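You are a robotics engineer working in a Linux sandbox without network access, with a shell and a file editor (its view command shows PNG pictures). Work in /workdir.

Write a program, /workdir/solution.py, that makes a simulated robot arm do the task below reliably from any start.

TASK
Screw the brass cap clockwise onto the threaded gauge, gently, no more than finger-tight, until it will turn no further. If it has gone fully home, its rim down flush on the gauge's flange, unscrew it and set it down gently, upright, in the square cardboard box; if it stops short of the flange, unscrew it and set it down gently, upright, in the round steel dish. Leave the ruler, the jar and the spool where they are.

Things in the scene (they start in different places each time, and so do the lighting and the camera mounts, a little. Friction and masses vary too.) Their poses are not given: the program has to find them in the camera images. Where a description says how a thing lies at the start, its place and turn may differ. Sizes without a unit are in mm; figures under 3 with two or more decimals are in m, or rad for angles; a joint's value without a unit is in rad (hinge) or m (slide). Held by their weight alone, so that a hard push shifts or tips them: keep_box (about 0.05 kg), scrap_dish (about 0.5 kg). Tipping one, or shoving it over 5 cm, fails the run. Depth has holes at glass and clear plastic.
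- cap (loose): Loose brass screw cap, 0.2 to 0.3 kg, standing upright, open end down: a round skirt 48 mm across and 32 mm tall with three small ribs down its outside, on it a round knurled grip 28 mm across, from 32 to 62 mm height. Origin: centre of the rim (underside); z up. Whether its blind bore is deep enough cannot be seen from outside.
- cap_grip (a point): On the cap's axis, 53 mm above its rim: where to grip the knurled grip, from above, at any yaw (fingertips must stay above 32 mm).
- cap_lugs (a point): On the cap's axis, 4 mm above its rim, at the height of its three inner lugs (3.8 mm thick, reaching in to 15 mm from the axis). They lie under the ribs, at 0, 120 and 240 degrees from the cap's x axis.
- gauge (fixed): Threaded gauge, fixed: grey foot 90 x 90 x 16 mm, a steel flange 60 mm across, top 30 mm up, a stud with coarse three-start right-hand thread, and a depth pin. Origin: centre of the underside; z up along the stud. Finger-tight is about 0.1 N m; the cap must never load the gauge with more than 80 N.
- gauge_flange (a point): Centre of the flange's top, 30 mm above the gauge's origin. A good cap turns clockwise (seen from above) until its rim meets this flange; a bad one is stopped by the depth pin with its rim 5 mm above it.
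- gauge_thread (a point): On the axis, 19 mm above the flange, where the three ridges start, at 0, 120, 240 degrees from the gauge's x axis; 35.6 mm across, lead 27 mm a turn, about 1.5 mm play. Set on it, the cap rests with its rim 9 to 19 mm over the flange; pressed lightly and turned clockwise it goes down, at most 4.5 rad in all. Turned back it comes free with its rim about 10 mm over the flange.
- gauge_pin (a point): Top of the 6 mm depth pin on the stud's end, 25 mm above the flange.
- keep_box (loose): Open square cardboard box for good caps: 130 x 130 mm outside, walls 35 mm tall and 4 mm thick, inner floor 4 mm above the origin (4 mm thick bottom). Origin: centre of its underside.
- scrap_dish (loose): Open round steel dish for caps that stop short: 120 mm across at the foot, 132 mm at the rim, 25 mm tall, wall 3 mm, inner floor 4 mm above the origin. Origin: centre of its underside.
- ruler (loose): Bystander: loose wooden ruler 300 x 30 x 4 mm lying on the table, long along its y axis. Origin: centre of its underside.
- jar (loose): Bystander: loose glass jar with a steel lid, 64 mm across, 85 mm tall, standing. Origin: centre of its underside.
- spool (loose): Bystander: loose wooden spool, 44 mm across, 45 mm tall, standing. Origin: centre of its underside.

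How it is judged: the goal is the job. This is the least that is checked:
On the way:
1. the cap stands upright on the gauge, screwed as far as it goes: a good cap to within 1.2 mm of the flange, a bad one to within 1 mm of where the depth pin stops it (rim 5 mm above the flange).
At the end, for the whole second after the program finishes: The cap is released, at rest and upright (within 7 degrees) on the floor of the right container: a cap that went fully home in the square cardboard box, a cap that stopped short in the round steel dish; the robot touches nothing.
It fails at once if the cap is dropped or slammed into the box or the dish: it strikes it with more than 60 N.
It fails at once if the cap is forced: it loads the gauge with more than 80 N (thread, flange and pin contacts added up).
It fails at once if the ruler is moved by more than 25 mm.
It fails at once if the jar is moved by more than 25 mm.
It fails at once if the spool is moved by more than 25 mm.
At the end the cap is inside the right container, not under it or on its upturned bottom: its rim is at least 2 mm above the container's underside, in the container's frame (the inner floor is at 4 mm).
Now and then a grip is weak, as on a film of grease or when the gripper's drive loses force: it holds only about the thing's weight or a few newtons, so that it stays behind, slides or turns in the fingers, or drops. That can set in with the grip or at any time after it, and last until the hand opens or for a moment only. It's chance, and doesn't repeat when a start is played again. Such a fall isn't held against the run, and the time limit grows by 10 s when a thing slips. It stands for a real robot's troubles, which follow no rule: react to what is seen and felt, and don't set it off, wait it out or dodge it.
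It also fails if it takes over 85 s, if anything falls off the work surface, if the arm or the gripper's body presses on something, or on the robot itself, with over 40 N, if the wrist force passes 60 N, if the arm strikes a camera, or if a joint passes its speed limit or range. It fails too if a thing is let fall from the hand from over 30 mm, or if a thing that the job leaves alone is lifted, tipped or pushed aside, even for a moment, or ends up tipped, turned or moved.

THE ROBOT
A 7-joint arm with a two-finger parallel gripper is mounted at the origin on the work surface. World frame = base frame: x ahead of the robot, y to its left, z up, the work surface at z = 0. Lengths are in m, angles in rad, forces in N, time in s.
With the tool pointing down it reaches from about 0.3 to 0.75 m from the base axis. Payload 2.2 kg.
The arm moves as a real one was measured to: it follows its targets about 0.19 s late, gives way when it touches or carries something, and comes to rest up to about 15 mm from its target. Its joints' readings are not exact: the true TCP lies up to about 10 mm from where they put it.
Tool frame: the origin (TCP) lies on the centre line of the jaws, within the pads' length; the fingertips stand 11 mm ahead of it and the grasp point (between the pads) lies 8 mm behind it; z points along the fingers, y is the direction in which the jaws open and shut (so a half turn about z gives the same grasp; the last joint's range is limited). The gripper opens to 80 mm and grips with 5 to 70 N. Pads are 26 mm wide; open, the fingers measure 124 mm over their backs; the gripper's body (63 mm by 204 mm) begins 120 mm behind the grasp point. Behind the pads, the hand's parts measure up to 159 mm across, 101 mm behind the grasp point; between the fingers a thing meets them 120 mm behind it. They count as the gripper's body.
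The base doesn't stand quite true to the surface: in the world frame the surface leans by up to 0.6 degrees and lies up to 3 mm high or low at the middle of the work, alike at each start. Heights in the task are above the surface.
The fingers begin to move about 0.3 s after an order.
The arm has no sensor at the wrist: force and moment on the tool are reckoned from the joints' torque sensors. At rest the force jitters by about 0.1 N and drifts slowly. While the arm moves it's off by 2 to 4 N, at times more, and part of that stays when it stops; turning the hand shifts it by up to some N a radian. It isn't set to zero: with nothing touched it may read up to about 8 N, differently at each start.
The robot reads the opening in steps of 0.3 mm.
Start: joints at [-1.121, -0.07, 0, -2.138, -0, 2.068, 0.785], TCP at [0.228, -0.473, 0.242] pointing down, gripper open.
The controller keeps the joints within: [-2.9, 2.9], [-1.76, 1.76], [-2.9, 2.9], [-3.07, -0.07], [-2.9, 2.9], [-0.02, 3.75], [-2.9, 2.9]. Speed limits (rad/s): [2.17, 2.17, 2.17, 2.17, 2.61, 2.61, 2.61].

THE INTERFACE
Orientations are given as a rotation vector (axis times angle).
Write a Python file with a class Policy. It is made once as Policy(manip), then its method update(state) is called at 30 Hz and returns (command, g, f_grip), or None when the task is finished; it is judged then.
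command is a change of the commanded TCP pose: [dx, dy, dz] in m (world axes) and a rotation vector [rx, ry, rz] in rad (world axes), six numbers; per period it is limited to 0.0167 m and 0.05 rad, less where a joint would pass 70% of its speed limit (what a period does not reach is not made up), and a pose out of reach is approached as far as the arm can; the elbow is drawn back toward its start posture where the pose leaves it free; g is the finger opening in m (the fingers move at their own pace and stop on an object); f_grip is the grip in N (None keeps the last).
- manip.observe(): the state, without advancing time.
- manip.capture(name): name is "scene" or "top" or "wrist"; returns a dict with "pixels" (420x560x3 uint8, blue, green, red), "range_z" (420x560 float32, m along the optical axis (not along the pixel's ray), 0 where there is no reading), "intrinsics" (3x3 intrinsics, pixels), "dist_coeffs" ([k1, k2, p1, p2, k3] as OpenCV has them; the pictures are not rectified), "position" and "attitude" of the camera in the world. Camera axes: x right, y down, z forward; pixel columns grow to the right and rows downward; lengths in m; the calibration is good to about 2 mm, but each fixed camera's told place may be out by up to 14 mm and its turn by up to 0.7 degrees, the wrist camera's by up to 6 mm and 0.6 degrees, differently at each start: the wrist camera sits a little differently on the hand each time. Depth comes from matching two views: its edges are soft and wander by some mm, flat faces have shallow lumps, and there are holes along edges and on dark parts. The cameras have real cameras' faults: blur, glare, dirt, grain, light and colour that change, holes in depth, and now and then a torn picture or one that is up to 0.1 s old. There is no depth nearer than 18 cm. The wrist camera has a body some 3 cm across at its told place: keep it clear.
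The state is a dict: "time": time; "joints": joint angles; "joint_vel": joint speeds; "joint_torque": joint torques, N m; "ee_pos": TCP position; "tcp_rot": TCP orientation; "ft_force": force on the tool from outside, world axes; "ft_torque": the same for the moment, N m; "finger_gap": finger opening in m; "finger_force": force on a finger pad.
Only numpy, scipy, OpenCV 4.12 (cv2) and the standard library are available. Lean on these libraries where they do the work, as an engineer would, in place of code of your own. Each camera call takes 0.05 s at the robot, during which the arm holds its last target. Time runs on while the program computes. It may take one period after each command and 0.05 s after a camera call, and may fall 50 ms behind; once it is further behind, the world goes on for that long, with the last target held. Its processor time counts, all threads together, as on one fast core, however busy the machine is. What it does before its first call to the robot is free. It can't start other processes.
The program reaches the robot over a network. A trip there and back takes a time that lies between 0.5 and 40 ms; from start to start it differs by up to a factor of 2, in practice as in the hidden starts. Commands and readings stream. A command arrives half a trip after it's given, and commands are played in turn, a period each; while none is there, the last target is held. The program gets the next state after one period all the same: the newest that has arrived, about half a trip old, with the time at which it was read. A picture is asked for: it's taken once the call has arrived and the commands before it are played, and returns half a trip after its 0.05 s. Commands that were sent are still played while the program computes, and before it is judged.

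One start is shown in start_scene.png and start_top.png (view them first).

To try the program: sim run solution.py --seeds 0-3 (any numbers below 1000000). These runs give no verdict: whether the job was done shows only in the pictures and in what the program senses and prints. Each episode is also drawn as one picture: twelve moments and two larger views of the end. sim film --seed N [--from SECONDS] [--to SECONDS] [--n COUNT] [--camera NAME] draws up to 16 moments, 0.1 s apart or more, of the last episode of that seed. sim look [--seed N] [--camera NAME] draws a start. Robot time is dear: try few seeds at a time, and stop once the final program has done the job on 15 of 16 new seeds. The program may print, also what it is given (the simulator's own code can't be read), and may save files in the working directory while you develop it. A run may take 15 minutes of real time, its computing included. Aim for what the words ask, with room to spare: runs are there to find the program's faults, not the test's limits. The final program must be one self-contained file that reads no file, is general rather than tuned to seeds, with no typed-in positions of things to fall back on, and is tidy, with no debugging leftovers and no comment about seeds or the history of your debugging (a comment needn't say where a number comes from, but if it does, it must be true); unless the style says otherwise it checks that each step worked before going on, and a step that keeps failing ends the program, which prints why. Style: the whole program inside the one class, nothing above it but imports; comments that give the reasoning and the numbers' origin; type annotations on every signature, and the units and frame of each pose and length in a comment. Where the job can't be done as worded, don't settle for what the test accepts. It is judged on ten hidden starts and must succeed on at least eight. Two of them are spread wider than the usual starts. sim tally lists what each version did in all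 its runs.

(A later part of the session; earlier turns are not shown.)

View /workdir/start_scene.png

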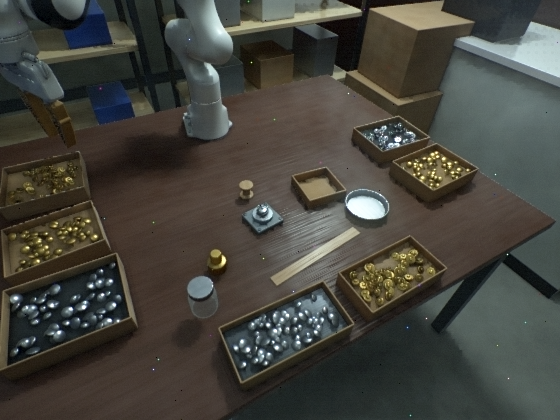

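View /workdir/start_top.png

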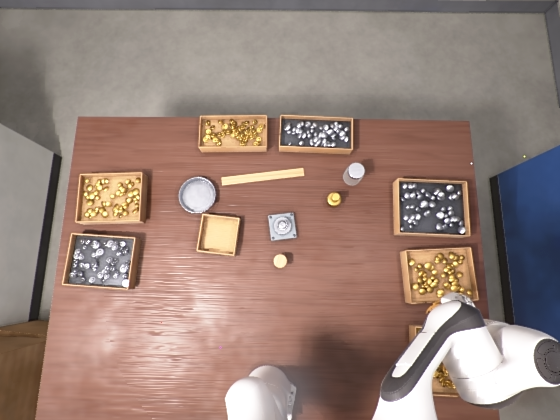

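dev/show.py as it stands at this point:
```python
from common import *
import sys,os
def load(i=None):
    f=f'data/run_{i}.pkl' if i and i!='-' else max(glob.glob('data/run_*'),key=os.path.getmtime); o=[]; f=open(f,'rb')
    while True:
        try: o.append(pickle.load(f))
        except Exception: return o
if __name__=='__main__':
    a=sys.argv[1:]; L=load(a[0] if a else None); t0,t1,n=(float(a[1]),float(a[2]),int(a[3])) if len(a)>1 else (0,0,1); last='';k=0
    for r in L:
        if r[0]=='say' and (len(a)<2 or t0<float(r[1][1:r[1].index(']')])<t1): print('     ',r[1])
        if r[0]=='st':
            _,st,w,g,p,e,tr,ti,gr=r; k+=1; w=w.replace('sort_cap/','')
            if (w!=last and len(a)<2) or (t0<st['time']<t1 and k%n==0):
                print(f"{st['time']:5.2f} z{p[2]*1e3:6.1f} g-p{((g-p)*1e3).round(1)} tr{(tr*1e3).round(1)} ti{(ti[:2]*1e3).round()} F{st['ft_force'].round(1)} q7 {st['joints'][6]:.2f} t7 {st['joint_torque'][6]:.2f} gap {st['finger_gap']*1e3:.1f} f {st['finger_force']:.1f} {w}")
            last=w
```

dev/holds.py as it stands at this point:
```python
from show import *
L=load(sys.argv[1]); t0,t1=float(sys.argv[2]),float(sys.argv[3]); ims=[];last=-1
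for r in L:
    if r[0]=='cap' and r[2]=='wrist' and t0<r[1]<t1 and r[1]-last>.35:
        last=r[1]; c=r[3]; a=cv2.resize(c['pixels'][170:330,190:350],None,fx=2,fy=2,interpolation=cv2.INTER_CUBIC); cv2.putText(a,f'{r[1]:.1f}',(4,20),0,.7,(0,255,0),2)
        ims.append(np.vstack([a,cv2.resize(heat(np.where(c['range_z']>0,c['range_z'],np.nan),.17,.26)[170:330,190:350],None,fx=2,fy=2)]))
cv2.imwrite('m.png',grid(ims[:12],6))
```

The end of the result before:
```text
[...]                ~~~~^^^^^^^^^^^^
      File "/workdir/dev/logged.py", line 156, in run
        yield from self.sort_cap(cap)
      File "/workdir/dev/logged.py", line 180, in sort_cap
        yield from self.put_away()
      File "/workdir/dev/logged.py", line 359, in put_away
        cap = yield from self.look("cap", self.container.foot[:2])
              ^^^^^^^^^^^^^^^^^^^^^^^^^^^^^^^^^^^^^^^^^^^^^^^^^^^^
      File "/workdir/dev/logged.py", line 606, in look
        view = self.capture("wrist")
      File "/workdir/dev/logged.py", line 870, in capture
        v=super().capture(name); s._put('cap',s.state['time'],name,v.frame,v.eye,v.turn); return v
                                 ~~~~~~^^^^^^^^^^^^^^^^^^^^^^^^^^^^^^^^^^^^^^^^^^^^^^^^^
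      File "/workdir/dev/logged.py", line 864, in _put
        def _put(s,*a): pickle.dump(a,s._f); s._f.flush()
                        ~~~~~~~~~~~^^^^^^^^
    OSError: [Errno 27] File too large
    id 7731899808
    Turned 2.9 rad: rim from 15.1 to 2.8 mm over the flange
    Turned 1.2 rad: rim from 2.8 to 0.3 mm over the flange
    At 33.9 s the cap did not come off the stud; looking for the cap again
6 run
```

```bash
cd /workdir; python3 dev/show.py 7731899808 20 34.2 5 | cut -c1-170; echo; python3 dev/show.py 5938693716 19 33 6| cut -c1-170; python3 dev/holds.py 2246535914 20 45
```

View /workdir/m.png

```text
20.11 z  47.6 g-p[-0.8 -0.2 -2.4] tr[ 6.6 -2.1  2.7] ti[-7.  4.] F[-3.   4.6 -5.1] q7 -2.54 t7 -0.42 gap 25.5 f 20.0 seat/lower
20.27 z  45.5 g-p[-0.2 -0.2 -2.4] tr[ 6.4 -2.2  2.7] ti[-7.  4.] F[-3.3  5.2 -5.7] q7 -2.54 t7 -0.48 gap 25.5 f 20.0 seat/lower
20.44 z  45.1 g-p[-0.4 -0.2 -4. ] tr[ 6.1 -2.3  2.7] ti[-7.  5.] F[-4.2  5.5 -3.8] q7 -2.54 t7 -0.48 gap 25.5 f 20.0 seat/lower
20.61 z  45.0 g-p[-0.5 -0.2 -5.8] tr[ 5.8 -2.4  2.7] ti[-7.  6.] F[-4.8  5.7 -1.6] q7 -2.54 t7 -0.48 gap 25.5 f 20.0 seat/lower
20.77 z  44.9 g-p[-0.7 -0.2 -6.6] tr[ 5.8 -2.4  2.7] ti[-7.  7.] F[-5.5  6.   0.2] q7 -2.54 t7 -0.48 gap 25.5 f 20.0 seat/lower
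20.94 z  44.9 g-p[-1.2 -0.1 -6.6] tr[ 5.8 -2.4  2.7] ti[-7.  8.] F[-5.5  5.8 -0.9] q7 -2.54 t7 -0.52 gap 26.5 f 5.0 grade/wait
21.11 z  44.8 g-p[-1.9  0.3 -6.5] tr[ 5.8 -2.4  2.7] ti[-7. 11.] F[-5.8  6.7 -0.8] q7 -2.54 t7 -0.56 gap 26.5 f 5.0 grade/wait
      [21.3] hold [0.0007 0.     0.0512] 0.0451
      [21.3] hold [0.0008 0.     0.0512] 0.0451
      [21.3] hold [0.0007 0.     0.0512] 0.045
21.27 z  45.5 g-p[-2.1  0.3 -6.6] tr[ 5.7 -2.4  2.7] ti[-7. 12.] F[-5.5  6.7 -0.4] q7 -2.54 t7 -0.56 gap 26.5 f 5.0 grade/turn_down
21.68 z  45.4 g-p[-2.   0.4 -6.6] tr[ 5.1 -2.3  2.7] ti[-7. 12.] F[-5.2  6.5 -1. ] q7 -2.53 t7 0.24 gap 26.5 f 5.0 grade/turn_down
21.84 z  45.0 g-p[-2.1  1.  -6.6] tr[ 4.5 -2.1  2.7] ti[-7. 12.] F[-5.5  6.1 -0.9] q7 -2.42 t7 0.02 gap 26.5 f 5.0 grade/turn_down
22.01 z  44.2 g-p[-1.8  0.8 -6.6] tr[ 4.1 -1.7  2.7] ti[-7. 11.] F[-4.9  6.3 -0.5] q7 -2.26 t7 -0.01 gap 26.5 f 5.0 grade/turn_down
22.18 z  43.6 g-p[-1.4  0.6 -6.6] tr[ 3.8 -1.4  2.7] ti[-8. 10.] F[-3.9  5.  -0.7] q7 -2.08 t7 0.09 gap 26.5 f 5.0 grade/turn_down
22.34 z  42.8 g-p[-1.   0.4 -6.6] tr[ 3.6 -1.3  2.7] ti[-8.  8.] F[-2.7  5.9  0.1] q7 -1.90 t7 0.06 gap 26.5 f 5.0 grade/turn_down
22.51 z  42.0 g-p[-0.7  0.2 -6.6] tr[ 3.5 -1.2  2.7] ti[-8.  7.] F[-1.5  7.  -0.5] q7 -1.71 t7 0.03 gap 26.5 f 5.0 grade/turn_down
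22.68 z  41.2 g-p[-0.5 -0.  -6.6] tr[ 3.2 -1.1  2.7] ti[-8.  6.] F[-2.1  6.3 -0.7] q7 -1.53 t7 0.12 gap 26.5 f 5.0 grade/turn_down
22.84 z  40.5 g-p[-0.5 -0.6 -6.6] tr[ 3.  -1.2  2.7] ti[-8.  6.] F[-0.8  6.2 -0.7] q7 -1.35 t7 0.14 gap 26.5 f 5.0 grade/turn_down
23.01 z  39.7 g-p[-0.4 -1.4 -6.6] tr[ 2.9 -1.4  2.7] ti[-8.  6.] F[-2.2  4.6 -0.3] q7 -1.17 t7 0.31 gap 26.5 f 5.0 grade/turn_down
23.18 z  39.1 g-p[-0.6 -2.1 -6.6] tr[ 2.7 -1.7  2.7] ti[-8.  7.] F[-0.3  4.3 -1. ] q7 -0.98 t7 0.29 gap 26.5 f 5.0 grade/turn_down
23.34 z  38.2 g-p[-0.8 -2.5 -6.6] tr[ 2.4 -2.1  2.7] ti[-8.  7.] F[-1.2  6.8 -1.8] q7 -0.80 t7 0.34 gap 26.5 f 5.0 grade/turn_down
23.51 z  37.4 g-p[-0.8 -2.4 -6.6] tr[ 2.1 -2.8  2.7] ti[-8.  7.] F[-1.6  5.9 -1.3] q7 -0.62 t7 0.43 gap 26.5 f 5.0 grade/turn_down
23.68 z  36.7 g-p[-0.7 -2.  -6.6] tr[ 1.7 -3.2  2.7] ti[-8.  7.] F[ 0.2  6.8 -0.6] q7 -0.44 t7 0.41 gap 26.5 f 5.0 grade/turn_down
23.84 z  35.9 g-p[-0.4 -1.7 -6.6] tr[ 1.6 -3.5  2.7] ti[-8.  7.] F[-1.   4.2 -1.8] q7 -0.26 t7 0.48 gap 26.5 f 5.0 grade/turn_down
24.01 z  35.1 g-p[-0.  -1.6 -6.6] tr[ 1.6 -4.   2.7] ti[-8.  6.] F[-0.6  4.3 -1.2] q7 -0.08 t7 0.49 gap 26.5 f 5.0 grade/turn_down
24.18 z  34.3 g-p[ 0.  -1.6 -6.4] tr[ 1.6 -4.4  2.7] ti[-8.  6.] F[-0.2  5.1 -0.6] q7 0.11 t7 0.52 gap 26.5 f 5.0 grade/turn_down/wait
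24.34 z  33.5 g-p[ 0.2 -1.4 -5.6] tr[ 1.6 -4.4  2.7] ti[-8.  5.] F[-0.9  4.6  0.3] q7 0.28 t7 0.37 gap 26.5 f 5.0 grade/turn_down/wait
24.51 z  33.3 g-p[ 0.2 -1.4 -5.4] tr[ 1.6 -4.4  2.7] ti[-8.  5.] F[-1.5  3.8  0.3] q7 0.33 t7 0.55 gap 26.5 f 5.0 grade/turn_down/wait
      [24.6] hold [0.0002 0.     0.0517] 0.0328
      [24.6] hold [0.0001 0.     0.0517] 0.0328
      [24.6] hold [0.0003 0.     0.0517] 0.0327
24.91 z  32.7 g-p[ 0.2 -1.3 -5.9] tr[ 1.6 -4.6  2.7] ti[-7.  5.] F[-1.6  3.3 -0.9] q7 0.35 t7 0.59 gap 26.5 f 5.0 grade/turn_down
25.07 z  32.6 g-p[ 0.2 -1.3 -6.6] tr[ 1.7 -5.1  2.7] ti[-7.  5.] F[-0.2  3.4 -0.7] q7 0.38 t7 0.69 gap 26.5 f 5.0 grade/turn_down
25.24 z  32.0 g-p[ 0.2 -1.2 -6.6] tr[ 1.8 -5.5  2.7] ti[-7.  5.] F[-0.4  2.1 -1.4] q7 0.52 t7 0.48 gap 26.5 f 5.0 grade/turn_down
25.41 z  31.3 g-p[ 0.1 -1.  -6.5] tr[ 1.8 -6.   2.7] ti[-6.  5.] F[-1.3  1.2 -0.2] q7 0.69 t7 0.41 gap 26.5 f 5.0 grade/turn_down
25.57 z  30.5 g-p[-0.1 -0.9 -6.5] tr[ 1.9 -6.3  2.7] ti[-6.  6.] F[-0.6  1.6 -0.1] q7 0.87 t7 0.43 gap 26.5 f 5.0 grade/turn_down
25.74 z  30.4 g-p[-0.5 -0.6 -6.6] tr[ 1.8 -6.6  2.7] ti[-5.  7.] F[-1.4  3.4  3. ] q7 1.05 t7 0.52 gap 26.5 f 5.0 grade/turn_down
25.91 z  30.4 g-p[-0.6 -0.5 -6.6] tr[ 1.6 -6.8  2.7] ti[-5.  7.] F[-0.4  1.4  1.2] q7 1.23 t7 0.44 gap 26.5 f 5.0 grade/turn_down
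26.07 z  30.4 g-p[-0.6 -0.4 -6.5] tr[ 1.5 -6.8  2.7] ti[-5.  7.] F[-3.   3.1  1.1] q7 1.41 t7 0.40 gap 26.5 f 5.0 grade/turn_down/wait
26.24 z  30.3 g-p[-0.4 -0.8 -6.4] tr[ 1.5 -6.8  2.7] ti[-5.  7.] F[-5.7  3.1  1.7] q7 1.51 t7 0.33 gap 26.5 f 5.0 grade/turn_down/wait
26.41 z  30.3 g-p[-0.4 -0.8 -6.4] tr[ 1.5 -6.8  2.7] ti[-5.  7.] F[-5.2  2.5  1.3] q7 1.53 t7 0.39 gap 26.5 f 5.0 grade/turn_down/wait
      [26.4] hold [-0.0004  0.      0.0516] 0.0303
      [26.4] hold [-0.0004  0.      0.0516] 0.0303
      [26.4] hold [-0.0002  0.      0.0516] 0.0303
26.81 z  30.3 g-p[-0.4 -0.8 -6.4] tr[ 1.5 -6.8  2.7] ti[-5.  7.] F[-4.3  3.   0.6] q7 1.54 t7 0.44 gap 25.5 f 20.0 unscrew/wait
      [27.0] hold [-0.0004  0.      0.0517] 0.0302
      [27.0] hold [-0.0003  0.      0.0517] 0.0302
      [27.0] hold [-0.0004  0.      0.0515] 0.0304
26.98 z  30.4 g-p[-0.4 -0.8 -5.9] tr[ 1.5 -6.9  2.7] ti[-5.  7.] F[-4.4  3.   0.7] q7 1.54 t7 0.44 gap 25.5 f 20.0 unscrew
27.38 z  30.4 g-p[-0.4 -0.8 -3.4] tr[ 1.3 -7.2  2.7] ti[-4.  7.] F[-3.8  2.4  0.9] q7 1.54 t7 -0.64 gap 25.5 f 20.0 unscrew
27.54 z  30.4 g-p[-0.4 -0.3 -0.9] tr[ 1.2 -7.4  2.7] ti[-2.  6.] F[-1.3  1.4 -2. ] q7 1.44 t7 -0.53 gap 25.5 f 20.0 unscrew
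27.71 z  30.5 g-p[-0.5  0.2  1.5] tr[ 1.  -7.3  2.7] ti[-2.  7.] F[ 0.9  1.7 -1.9] q7 1.27 t7 -0.40 gap 25.5 f 20.0 unscrew
27.88 z  30.5 g-p[-0.5  0.2  4. ] tr[ 0.8 -7.3  2.7] ti[-2.  7.] F[ 1.4  3.2 -2. ] q7 1.09 t7 -0.28 gap 25.5 f 20.0 unscrew
28.04 z  30.6 g-p[-0.6  0.3  6.4] tr[ 0.6 -7.3  2.7] ti[-2.  7.] F[-0.3  3.  -2. ] q7 0.91 t7 -0.27 gap 25.5 f 20.0 unscrew
28.21 z  31.5 g-p[-1.2  0.4  8. ] tr[ 0.4 -7.2  2.7] ti[-2.  9.] F[-1.5  4.7 -1.7] q7 0.73 t7 -0.15 gap 25.5 f 20.0 unscrew
28.38 z  32.3 g-p[-1.8  0.5  9.4] tr[ 0.2 -7.   2.7] ti[-2. 11.] F[-1.3  5.2 -2.6] q7 0.54 t7 -0.13 gap 25.5 f 20.0 unscrew
28.54 z  33.3 g-p[-1.8  0.5  9.4] tr[-0.3 -6.8  2.7] ti[-2. 11.] F[-1.9  5.8 -4.2] q7 0.36 t7 -0.07 gap 25.5 f 20.0 unscrew
28.71 z  34.1 g-p[-1.6  0.6  9.4] tr[-0.6 -6.6  2.7] ti[-1. 11.] F[ 0.4  5.2 -5.3] q7 0.18 t7 -0.17 gap 25.5 f 20.0 unscrew
28.88 z  34.9 g-p[-1.6  0.7  9.4] tr[-1.2 -6.3  2.7] ti[-1. 11.] F[ 0.9  3.6 -4.8] q7 -0.00 t7 -0.27 gap 25.5 f 20.0 unscrew
29.04 z  35.9 g-p[-1.4  0.7  9.4] tr[-1.6 -6.1  2.7] ti[-1. 11.] F[ 0.1  3.8 -4.8] q7 -0.19 t7 -0.24 gap 25.5 f 20.0 unscrew
29.21 z  36.8 g-p[-0.6  0.7  9.4] tr[-1.8 -5.8  2.7] ti[-1.  9.] F[-1.8  5.1 -4. ] q7 -0.37 t7 -0.16 gap 25.5 f 20.0 unscrew
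29.38 z  37.3 g-p[-0.2  0.7  9.4] tr[-1.8 -5.5  2.7] ti[-0.  7.] F[-0.7  4.8 -4.3] q7 -0.55 t7 -0.25 gap 25.5 f 20.0 unscrew
29.54 z  38.0 g-p[-0.2  0.5  9.4] tr[-1.9 -5.3  2.7] ti[-0.  8.] F[-0.   4.8 -3.7] q7 -0.73 t7 -0.35 gap 25.5 f 20.0 unscrew
29.71 z  38.8 g-p[-0.5  0.6  9.4] tr[-2.  -5.1  2.7] ti[-0.  8.] F[-0.6  5.8 -5.1] q7 -0.91 t7 -0.37 gap 25.5 f 20.0 unscrew
29.88 z  39.7 g-p[-0.4  0.6  9.4] tr[-2.1 -4.9  2.7] ti[0. 8.] F[-0.5  6.4 -5. ] q7 -1.10 t7 -0.45 gap 25.5 f 20.0 unscrew
30.04 z  40.7 g-p[-0.1  0.4  8.4] tr[-2.2 -4.7  2.7] ti[-0.  8.] F[-2.6  7.3 -4.8] q7 -1.28 t7 -0.21 gap 25.5 f 20.0 unscrew/wait
      [30.2] hold [-0.0003  0.      0.0517] 0.0407
      [30.2] hold [-0.0001  0.      0.0516] 0.0408
      [30.2] hold [-0.      0.      0.0517] 0.0407
30.21 z  41.0 g-p[0.2 0.3 8.6] tr[-2.1 -4.5  2.7] ti[-0.  7.] F[-3.   6.7 -5.3] q7 -1.36 t7 -0.42 gap 25.5 f 20.0 unscrew
30.61 z  41.1 g-p[ 0.2  0.2 11.9] tr[-2.  -4.5  2.7] ti[-0.  7.] F[-2.2  6.9 -4.9] q7 -1.38 t7 -0.53 gap 25.5 f 20.0 unscrew
30.77 z  42.0 g-p[ 0.3  0.1 14.3] tr[-1.9 -4.4  2.7] ti[-1.  5.] F[-1.8  6.9 -6.4] q7 -1.38 t7 -0.53 gap 25.5 f 20.0 unscrew
30.94 z  42.5 g-p[ 0.3  0.2 17.2] tr[-1.7 -4.4  2.7] ti[-1.  4.] F[-0.6  6.1 -9.4] q7 -1.38 t7 -0.54 gap 25.5 f 20.0 unscrew
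31.11 z  42.8 g-p[ 0.4  0.3 20.2] tr[-1.6 -4.3  2.7] ti[-1.  3.] F[  0.4   5.9 -11.8] q7 -1.38 t7 -0.55 gap 25.5 f 20.0 unscrew
31.27 z  43.1 g-p[ 0.4  0.3 21.4] tr[-1.4 -4.2  2.7] ti[-1.  1.] F[  0.9   5.3 -15. ] q7 -1.38 t7 -0.52 gap 25.5 f 20.0 unscrew
31.44 z  43.3 g-p[ 0.4  0.3 21.4] tr[-1.2 -4.1  2.7] ti[-1.  1.] F[  1.2   5.2 -16.1] q7 -1.38 t7 -0.53 gap 25.5 f 20.0 unscrew
31.61 z  43.4 g-p[ 0.4  0.3 21.4] tr[-1.1 -4.   2.7] ti[-1.  1.] F[  1.4   4.9 -16. ] q7 -1.38 t7 -0.54 gap 25.5 f 20.0 unscrew
31.77 z  43.4 g-p[ 0.4  0.3 21.4] tr[-0.9 -3.8  2.7] ti[-1.  1.] F[  1.4   5.  -16.4] q7 -1.38 t7 -0.53 gap 25.5 f 20.0 unscrew
31.94 z  43.4 g-p[ 0.4  0.3 21.4] tr[-0.7 -3.7  2.7] ti[-1.  1.] F[  1.5   4.8 -16.4] q7 -1.38 t7 -0.52 gap 25.5 f 20.0 unscrew
32.11 z  43.4 g-p[ 0.4  0.2 21.4] tr[-0.5 -3.6  2.7] ti[-1.  0.] F[  1.4   4.3 -16.3] q7 -1.38 t7 -0.52 gap 25.5 f 20.0 unscrew
32.27 z  43.5 g-p[ 0.2 -0.  21.4] tr[-0.4 -3.5  2.7] ti[-1.  0.] F[  0.8   5.3 -13.9] q7 -1.38 t7 -0.48 gap 25.5 f 20.0 unscrew
32.44 z  44.1 g-p[ 0.4 -1.6 21.4] tr[-0.4 -3.7  2.7] ti[-1. -3.] F[ -0.4   3.9 -13.6] q7 -1.38 t7 -0.41 gap 25.5 f 20.0 unscrew
32.61 z  44.3 g-p[ 0.5 -1.5 21.4] tr[-0.2 -4.2  2.7] ti[-1. -4.] F[ -0.2   4.6 -13.7] q7 -1.38 t7 -0.40 gap 25.5 f 20.0 unscrew
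32.77 z  44.3 g-p[ 0.5 -1.5 21.4] tr[ 0.  -4.7  2.7] ti[-1. -4.] F[ -0.2   4.7 -13.7] q7 -1.38 t7 -0.40 gap 25.5 f 20.0 unscrew
32.94 z  44.4 g-p[ 0.5 -1.4 21.4] tr[ 0.3 -5.1  2.7] ti[-1. -4.] F[  0.    5.3 -14. ] q7 -1.38 t7 -0.42 gap 25.5 f 20.0 unscrew
33.11 z  44.4 g-p[ 0.5 -1.3 21.4] tr[ 0.5 -5.6  2.7] ti[-1. -4.] F[ -0.2   5.3 -14.2] q7 -1.38 t7 -0.40 gap 25.5 f 20.0 unscrew
33.27 z  44.5 g-p[ 0.5 -1.2 21.5] tr[ 0.7 -6.1  2.7] ti[-1. -4.] F[ -0.    5.7 -14.5] q7 -1.38 t7 -0.40 gap 25.5 f 20.0 unscrew
33.44 z  44.5 g-p[ 0.5 -1.1 21.5] tr[ 0.9 -6.5  2.7] ti[-1. -4.] F[ -0.1   5.7 -14.9] q7 -1.38 t7 -0.39 gap 25.5 f 20.0 unscrew
33.61 z  44.6 g-p[ 0.5 -1.  21.5] tr[ 1.2 -6.9  2.7] ti[-1. -4.] F[  0.3   6.  -15.3] q7 -1.38 t7 -0.40 gap 25.5 f 20.0 unscrew
33.77 z  44.6 g-p[ 0.5 -0.9 21.5] tr[ 1.4 -7.3  2.7] ti[-1. -5.] F[ -0.    6.2 -15.3] q7 -1.39 t7 -0.39 gap 25.5 f 20.0 unscrew
33.94 z  44.6 g-p[ 0.6 -0.8 20.8] tr[ 1.6 -7.6  2.7] ti[-1. -5.] F[  0.2   6.2 -15.3] q7 -1.39 t7 -0.38 gap 25.5 f 20.0 set_down
34.11 z  44.7 g-p[ 0.6 -0.7 17.4] tr[ 1.6 -7.6  2.7] ti[-1. -5.] F[  0.2   6.2 -14.9] q7 -1.39 t7 -0.37 gap 25.5 f 20.0 set_down

19.04 z  68.0 g-p[ 0.3 -0.1 -3.3] tr[ 6.3 -6.4  2.4] ti[-3. -2.] F[2.9 6.8 1.1] q7 -2.53 t7 0.79 gap 24.4 f 20.0 seat/lower
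19.24 z  64.2 g-p[-0.1 -0.  -1.9] tr[ 6.3 -6.4  2.4] ti[-3. -3.] F[3.4 7.4 1.3] q7 -2.53 t7 0.81 gap 24.4 f 20.0 seat/lower
19.44 z  61.4 g-p[-0.3  0.1 -1.5] tr[ 6.1 -6.3  2.8] ti[-3. -3.] F[3.6 7.6 1.6] q7 -2.53 t7 0.79 gap 24.4 f 20.0 seat/lower
19.64 z  59.4 g-p[-0.3  0.3 -1.8] tr[ 5.8 -6.1  3.3] ti[-2. -3.] F[3.7 7.3 1.1] q7 -2.53 t7 0.74 gap 24.4 f 20.0 seat/lower
19.84 z  57.6 g-p[ 0.   0.2 -2.5] tr[ 5.6 -5.8  3.3] ti[-2. -3.] F[3.1 7.  1.7] q7 -2.53 t7 0.80 gap 24.4 f 20.0 seat/lower
20.04 z  55.5 g-p[ 0.3  0.  -2.8] tr[ 5.8 -5.6  3.2] ti[-1. -3.] F[3.  7.  1.4] q7 -2.53 t7 0.77 gap 24.4 f 20.0 seat/lower
20.24 z  53.0 g-p[ 0.3 -0.1 -2.7] tr[ 6.1 -5.7  3.2] ti[-1. -3.] F[4.  6.8 2.8] q7 -2.53 t7 0.65 gap 24.4 f 20.0 seat/lower
20.44 z  50.6 g-p[ 0.1 -0.  -2.7] tr[ 6.3 -5.7  3.2] ti[-1. -3.] F[3.4 7.6 2.7] q7 -2.53 t7 0.80 gap 24.4 f 20.0 seat/lower
20.64 z  48.2 g-p[-0.2  0.2 -2.7] tr[ 6.2 -5.6  3.2] ti[-0. -3.] F[3.4 7.4 2.9] q7 -2.53 t7 0.80 gap 24.4 f 20.0 seat/lower
20.84 z  45.9 g-p[-0.3  0.1 -2.7] tr[ 5.9 -5.4  3.2] ti[ 0. -3.] F[3.7 7.4 2.6] q7 -2.53 t7 0.75 gap 24.4 f 20.0 seat/lower
21.04 z  43.9 g-p[-0.4 -0.4 -3.2] tr[ 5.6 -5.4  3.2] ti[ 1. -3.] F[4.4 6.7 2.4] q7 -2.53 t7 0.60 gap 24.4 f 20.0 seat/lower
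21.24 z  41.1 g-p[ 0.2 -0.  -2.8] tr[ 5.6 -5.6  3.2] ti[ 1. -3.] F[4.3 6.3 2.3] q7 -2.53 t7 0.55 gap 24.4 f 20.0 seat/lower
21.44 z  40.3 g-p[-0.4  0.2 -4.4] tr[ 5.5 -5.4  3.2] ti[ 2. -1.] F[4.1 7.  2.8] q7 -2.53 t7 0.59 gap 24.4 f 20.0 seat/lower
21.64 z  40.1 g-p[-0.9  0.2 -6.5] tr[ 5.4 -5.3  3.2] ti[2. 0.] F[3.7 7.1 5. ] q7 -2.53 t7 0.65 gap 24.4 f 20.0 seat/lower
21.84 z  39.8 g-p[-1.4  0.1 -7.1] tr[ 5.4 -5.3  3.2] ti[3. 2.] F[3.7 6.9 5.6] q7 -2.53 t7 0.59 gap 24.4 f 20.0 seat/lower
22.04 z  39.7 g-p[-2.   0.3 -7. ] tr[ 5.4 -5.3  3.2] ti[4. 4.] F[3.8 6.8 5.8] q7 -2.53 t7 0.56 gap 26.2 f 5.0 grade/wait
22.24 z  39.7 g-p[-2.1  0.4 -7. ] tr[ 5.4 -5.3  3.2] ti[4. 4.] F[3.7 6.8 5.8] q7 -2.53 t7 0.56 gap 26.2 f 5.0 grade/wait
      [22.3] hold [0.0025 0.     0.0555] 0.0407
      [22.3] hold [0.0026 0.     0.0554] 0.0409
      [22.3] hold [0.0024 0.     0.0556] 0.0407
22.68 z  40.3 g-p[-2.2  0.4 -7.1] tr[ 4.7 -5.1  3.2] ti[5. 4.] F[3.7 7.  5.6] q7 -2.52 t7 0.82 gap 26.2 f 5.0 grade/turn_down
22.88 z  39.8 g-p[-1.6  1.4 -7.2] tr[ 4.3 -4.9  3.2] ti[7. 3.] F[3.  7.5 6. ] q7 -2.40 t7 0.91 gap 26.2 f 5.0 grade/turn_down
23.08 z  39.1 g-p[-1.2  1.7 -7.2] tr[ 4.  -4.5  3.2] ti[11.  3.] F[5.5 8.4 5.2] q7 -2.20 t7 1.03 gap 26.2 f 5.0 grade/turn_down
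23.28 z  38.3 g-p[-0.7  2.  -7.2] tr[ 3.8 -4.1  3.2] ti[15.  3.] F[5.8 6.8 3.1] q7 -1.99 t7 1.01 gap 26.2 f 5.0 grade/turn_down
23.48 z  37.3 g-p[-0.5  2.4 -7.2] tr[ 3.5 -3.5  3.2] ti[19.  3.] F[5.9 6.1 4.1] q7 -1.77 t7 1.12 gap 26.2 f 5.0 grade/turn_down
23.68 z  36.2 g-p[-0.7  2.7 -7.2] tr[ 3.3 -2.8  3.2] ti[20.  3.] F[7.7 8.1 3.7] q7 -1.56 t7 1.66 gap 26.2 f 5.0 grade/turn_down
23.88 z  35.3 g-p[-0.6  2.9 -7.2] tr[ 3.  -2.1  3.2] ti[16.  3.] F[7.4 5.7 4. ] q7 -1.36 t7 1.54 gap 26.2 f 5.0 grade/turn_down
24.08 z  35.0 g-p[-0.7  3.  -7.2] tr[ 2.6 -1.2  3.2] ti[12.  4.] F[5.6 4.8 5.7] q7 -1.15 t7 1.51 gap 26.2 f 5.0 grade/turn_down
24.28 z  34.8 g-p[-0.8  3.  -7.2] tr[ 2.3 -0.4  3.2] ti[9. 4.] F[7.  4.1 6.8] q7 -0.94 t7 1.75 gap 26.2 f 5.0 grade/turn_down/wait
24.48 z  34.7 g-p[-1.2  1.9 -7.2] tr[ 2.3 -0.4  3.2] ti[8. 4.] F[4.9 4.9 7.7] q7 -0.75 t7 1.59 gap 26.2 f 5.1 grade/turn_down/wait
24.68 z  34.7 g-p[-1.5  1.3 -7.2] tr[ 2.3 -0.4  3.2] ti[8. 4.] F[4.1 4.6 8.4] q7 -0.70 t7 1.62 gap 26.2 f 5.1 grade/turn_down/wait
      [24.8] hold [0.0024 0.     0.0556] 0.0351
      [24.8] hold [0.0025 0.     0.0556] 0.0351
      [24.8] hold [0.0022 0.     0.0556] 0.0351
25.12 z  90.3 g-p[-1.5  1.  -0.1] tr[ 2.3 -0.4  3.2] ti[7. 4.] F[4.4 5.2 8.6] q7 -0.70 t7 1.70 gap 26.2 f 5.1 grade/regrip/open
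25.32 z  90.5 g-p[-1.6  1.  -0.3] tr[ 2.3 -0.4  3.2] ti[7. 4.] F[4.  4.8 6.5] q7 -0.69 t7 1.67 gap 26.2 f 5.1 grade/regrip/open
25.52 z  90.6 g-p[-1.4  1.9 -0.3] tr[ 2.3 -0.4  3.2] ti[7. 4.] F[5.7 4.2 4.6] q7 -0.69 t7 1.63 gap 41.9 f 0.0 grade/regrip/open
25.73 z  90.5 g-p[-0.1  4.8 -3.8] tr[1.9 0.7 2.8] ti[7. 4.] F[5.5 3.6 4. ] q7 -0.69 t7 1.41 gap 47.8 f 0.0 grade/regrip/settle
25.93 z  90.4 g-p[-0.8  0.8 -3.7] tr[1.5 1.7 1.7] ti[4. 4.] F[5.2 3.4 3.8] q7 -0.69 t7 0.98 gap 48.2 f 0.0 grade/regrip/settle
26.12 z  90.2 g-p[-1.1 -2.1 -3.5] tr[0.7 1.  0.2] ti[2. 4.] F[5.6 3.4 3.6] q7 -0.69 t7 1.03 gap 48.2 f 0.0 grade/regrip/settle
26.32 z  89.3 g-p[-0.3 -1.7 -2.6] tr[ 0.4 -0.  -1.1] ti[1. 4.] F[6.5 3.4 3.5] q7 -0.69 t7 1.12 gap 48.2 f 0.0 grade/regrip/settle
26.52 z  88.3 g-p[ 0.6 -0.6 -1.6] tr[ 0.5 -0.4 -1.8] ti[1. 4.] F[6.8 3.7 3.7] q7 -0.69 t7 1.15 gap 48.2 f 0.0 grade/regrip/settle
26.73 z  87.7 g-p[ 0.9 -0.3 -1. ] tr[ 1.1 -0.6 -2.3] ti[-0.  5.] F[6.4 3.8 3.3] q7 -0.69 t7 1.15 gap 48.2 f 0.0 grade/regrip/close
26.93 z  87.1 g-p[ 0.7 -0.4 -0.5] tr[ 1.8 -1.  -2.6] ti[-1.  5.] F[6.2 3.6 3.5] q7 -0.69 t7 1.07 gap 48.2 f 0.0 grade/regrip/close
27.12 z  86.6 g-p[ 0.6 -0.4  0.1] tr[ 2.5 -1.4 -2.6] ti[-1.  5.] F[5.8 3.6 3.3] q7 -0.69 t7 1.04 gap 35.6 f 0.0 grade/regrip/close
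27.32 z  86.7 g-p[-0.6 -0.3  0. ] tr[ 2.6 -1.5 -2.6] ti[-1.  9.] F[5.7 3.4 4.3] q7 -0.69 t7 0.94 gap 26.5 f 5.0 grade/regrip/close/wait
      [27.4] hold [-0.0006  0.      0.0524] 0.0348
27.61 z  34.2 g-p[-1.1 -0.4 -1. ] tr[ 2.3 -1.6 -2.6] ti[-2.  9.] F[5.8 3.5 4.5] q7 -0.69 t7 0.94 gap 26.5 f 5.0 grade/turn_down
27.81 z  34.2 g-p[-0.9 -0.1 -1.4] tr[ 1.9 -1.6 -2.6] ti[-2.  9.] F[6.4 4.  6.9] q7 -0.62 t7 1.82 gap 26.5 f 5.0 grade/turn_down
28.01 z  34.0 g-p[-0.5  0.4 -1.4] tr[ 1.5 -1.7 -2.6] ti[-2.  9.] F[1. 5. 8.] q7 -0.43 t7 1.43 gap 26.5 f 5.1 grade/turn_down
28.21 z  33.6 g-p[ 0.9  2.  -1. ] tr[ 1.5 -1.7 -2.6] ti[-0.  6.] F[-0.1  4.7 11.2] q7 -0.24 t7 1.21 gap 26.5 f 5.1 grade/turn_down/wait
28.41 z  33.5 g-p[ 1.3  1.8 -0.9] tr[ 1.5 -1.7 -2.6] ti[0. 5.] F[ 0.2  5.1 10.6] q7 -0.17 t7 1.45 gap 26.5 f 5.1 grade/turn_down/wait
      [28.5] hold [0.0033 0.     0.0526] 0.0339
      [28.5] hold [0.0032 0.     0.0526] 0.0338
      [28.5] hold [0.0031 0.     0.0525] 0.0339
28.85 z  85.9 g-p[1.6 1.8 0. ] tr[ 1.5 -1.7 -2.6] ti[-0.  5.] F[ 0.4  5.4 10. ] q7 -0.16 t7 1.46 gap 26.5 f 5.0 grade/regrip/open
29.05 z  85.9 g-p[1.6 1.8 0. ] tr[ 1.5 -1.7 -2.6] ti[-0.  5.] F[0.3 5.5 9.9] q7 -0.16 t7 1.46 gap 26.5 f 5.0 grade/regrip/open
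29.25 z  85.5 g-p[1.8 1.8 0.4] tr[ 1.5 -1.7 -2.6] ti[-0.  4.] F[4.7 3.7 4.6] q7 -0.16 t7 1.29 gap 39.1 f 0.0 grade/regrip/open
29.45 z  85.1 g-p[1.7 1.9 0.4] tr[ 2.7 -0.6 -2.2] ti[-0.  3.] F[4.5 3.3 4.9] q7 -0.15 t7 0.98 gap 47.8 f 0.0 grade/regrip/settle
29.65 z  85.0 g-p[ 1.4 -0.1  0.5] tr[ 3.6 -0.1 -1.6] ti[-1.  3.] F[3.6 2.6 4.8] q7 -0.15 t7 0.43 gap 48.2 f 0.0 grade/regrip/settle
29.85 z  84.9 g-p[ 1.1 -2.1  0.6] tr[ 4.3 -0.7 -1. ] ti[-2.  4.] F[3.6 1.8 3.9] q7 -0.15 t7 0.42 gap 48.2 f 0.0 grade/regrip/settle
30.05 z  84.9 g-p[ 1.1 -1.9  0.6] tr[ 5.3 -1.7 -0.4] ti[-2.  4.] F[3.5 1.9 3.9] q7 -0.15 t7 0.36 gap 48.2 f 0.0 grade/regrip/settle
30.25 z  85.0 g-p[ 1.1 -1.   0.5] tr[ 6.4 -2.3  0.2] ti[-3.  4.] F[4.  1.8 3.7] q7 -0.15 t7 0.43 gap 48.2 f 0.0 grade/regrip/settle
30.45 z  85.7 g-p[ 0.2 -0.5 -0.3] tr[ 6.7 -2.5  0.2] ti[-3.  6.] F[4.  2.5 4. ] q7 -0.15 t7 0.42 gap 48.2 f 0.0 grade/regrip/settle
30.65 z  86.3 g-p[-0.5 -0.3 -0.8] tr[ 6.5 -2.8 -0.1] ti[-3.  7.] F[3.6 2.5 4.1] q7 -0.15 t7 0.35 gap 48.2 f 0.0 grade/regrip/close
30.85 z  86.3 g-p[-0.5 -0.2 -0.8] tr[ 6.  -3.1 -0.9] ti[-4.  7.] F[3.3 2.6 4.6] q7 -0.15 t7 0.34 gap 46.8 f 0.0 grade/regrip/close
31.05 z  86.0 g-p[-0.3  0.  -0.5] tr[ 5.6 -3.2 -1.4] ti[-4.  7.] F[3.1 3.3 5.4] q7 -0.15 t7 0.31 gap 29.0 f 0.6 grade/regrip/close
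31.25 z  85.8 g-p[-0.3 -0.4 -0.3] tr[ 5.6 -3.2 -1.4] ti[-5.  7.] F[2.1 3.6 6.8] q7 -0.15 t7 0.34 gap 26.5 f 5.0 grade/regrip/close/wait
      [31.3] hold [0.0005 0.     0.0525] 0.034
31.53 z  33.3 g-p[-0.7 -0.6 -1.9] tr[ 5.3 -3.4 -1.4] ti[-5.  7.] F[2.  4.2 6.5] q7 -0.15 t7 1.28 gap 26.5 f 5.0 grade/turn_down
31.73 z  33.3 g-p[-0.6 -0.4 -2.5] tr[ 5.  -3.6 -1.4] ti[-5.  7.] F[-0.1  4.9  7.1] q7 -0.03 t7 1.06 gap 26.5 f 5.0 grade/turn_down
31.93 z  32.8 g-p[ 1.1  0.5 -2.3] tr[ 4.9 -3.6 -1.4] ti[-5.  2.] F[0.3 5.6 8.3] q7 0.16 t7 1.25 gap 26.5 f 5.0 grade/turn_down/wait
32.13 z  32.4 g-p[ 1.8 -0.  -2. ] tr[ 4.9 -3.6 -1.4] ti[-4. -0.] F[0.3 5.2 5.6] q7 0.31 t7 0.75 gap 26.5 f 5.0 grade/turn_down/wait
32.33 z  32.3 g-p[ 1.9 -0.  -1.8] tr[ 4.9 -3.6 -1.4] ti[-4. -1.] F[-1.   4.8  6.2] q7 0.35 t7 0.90 gap 26.5 f 5.0 grade/turn_down/wait
      [32.4] hold [0.0035 0.     0.0518] 0.0334
      [32.4] hold [0.0039 0.     0.0519] 0.0333
      [32.4] hold [0.004  0.     0.0518] 0.0334
32.77 z  33.0 g-p[ 1.9 -0.2 -2.5] tr[ 4.9 -3.6 -1.4] ti[-4. -1.] F[-2.   4.8  6.3] q7 0.36 t7 0.73 gap 26.5 f 5.0 set_down
32.97 z  84.7 g-p[1.8 0.2 0. ] tr[ 4.9 -3.6 -1.4] ti[-4. -1.] F[-2.   4.8  6.5] q7 0.36 t7 0.73 gap 26.5 f 5.0 let_go/open
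```

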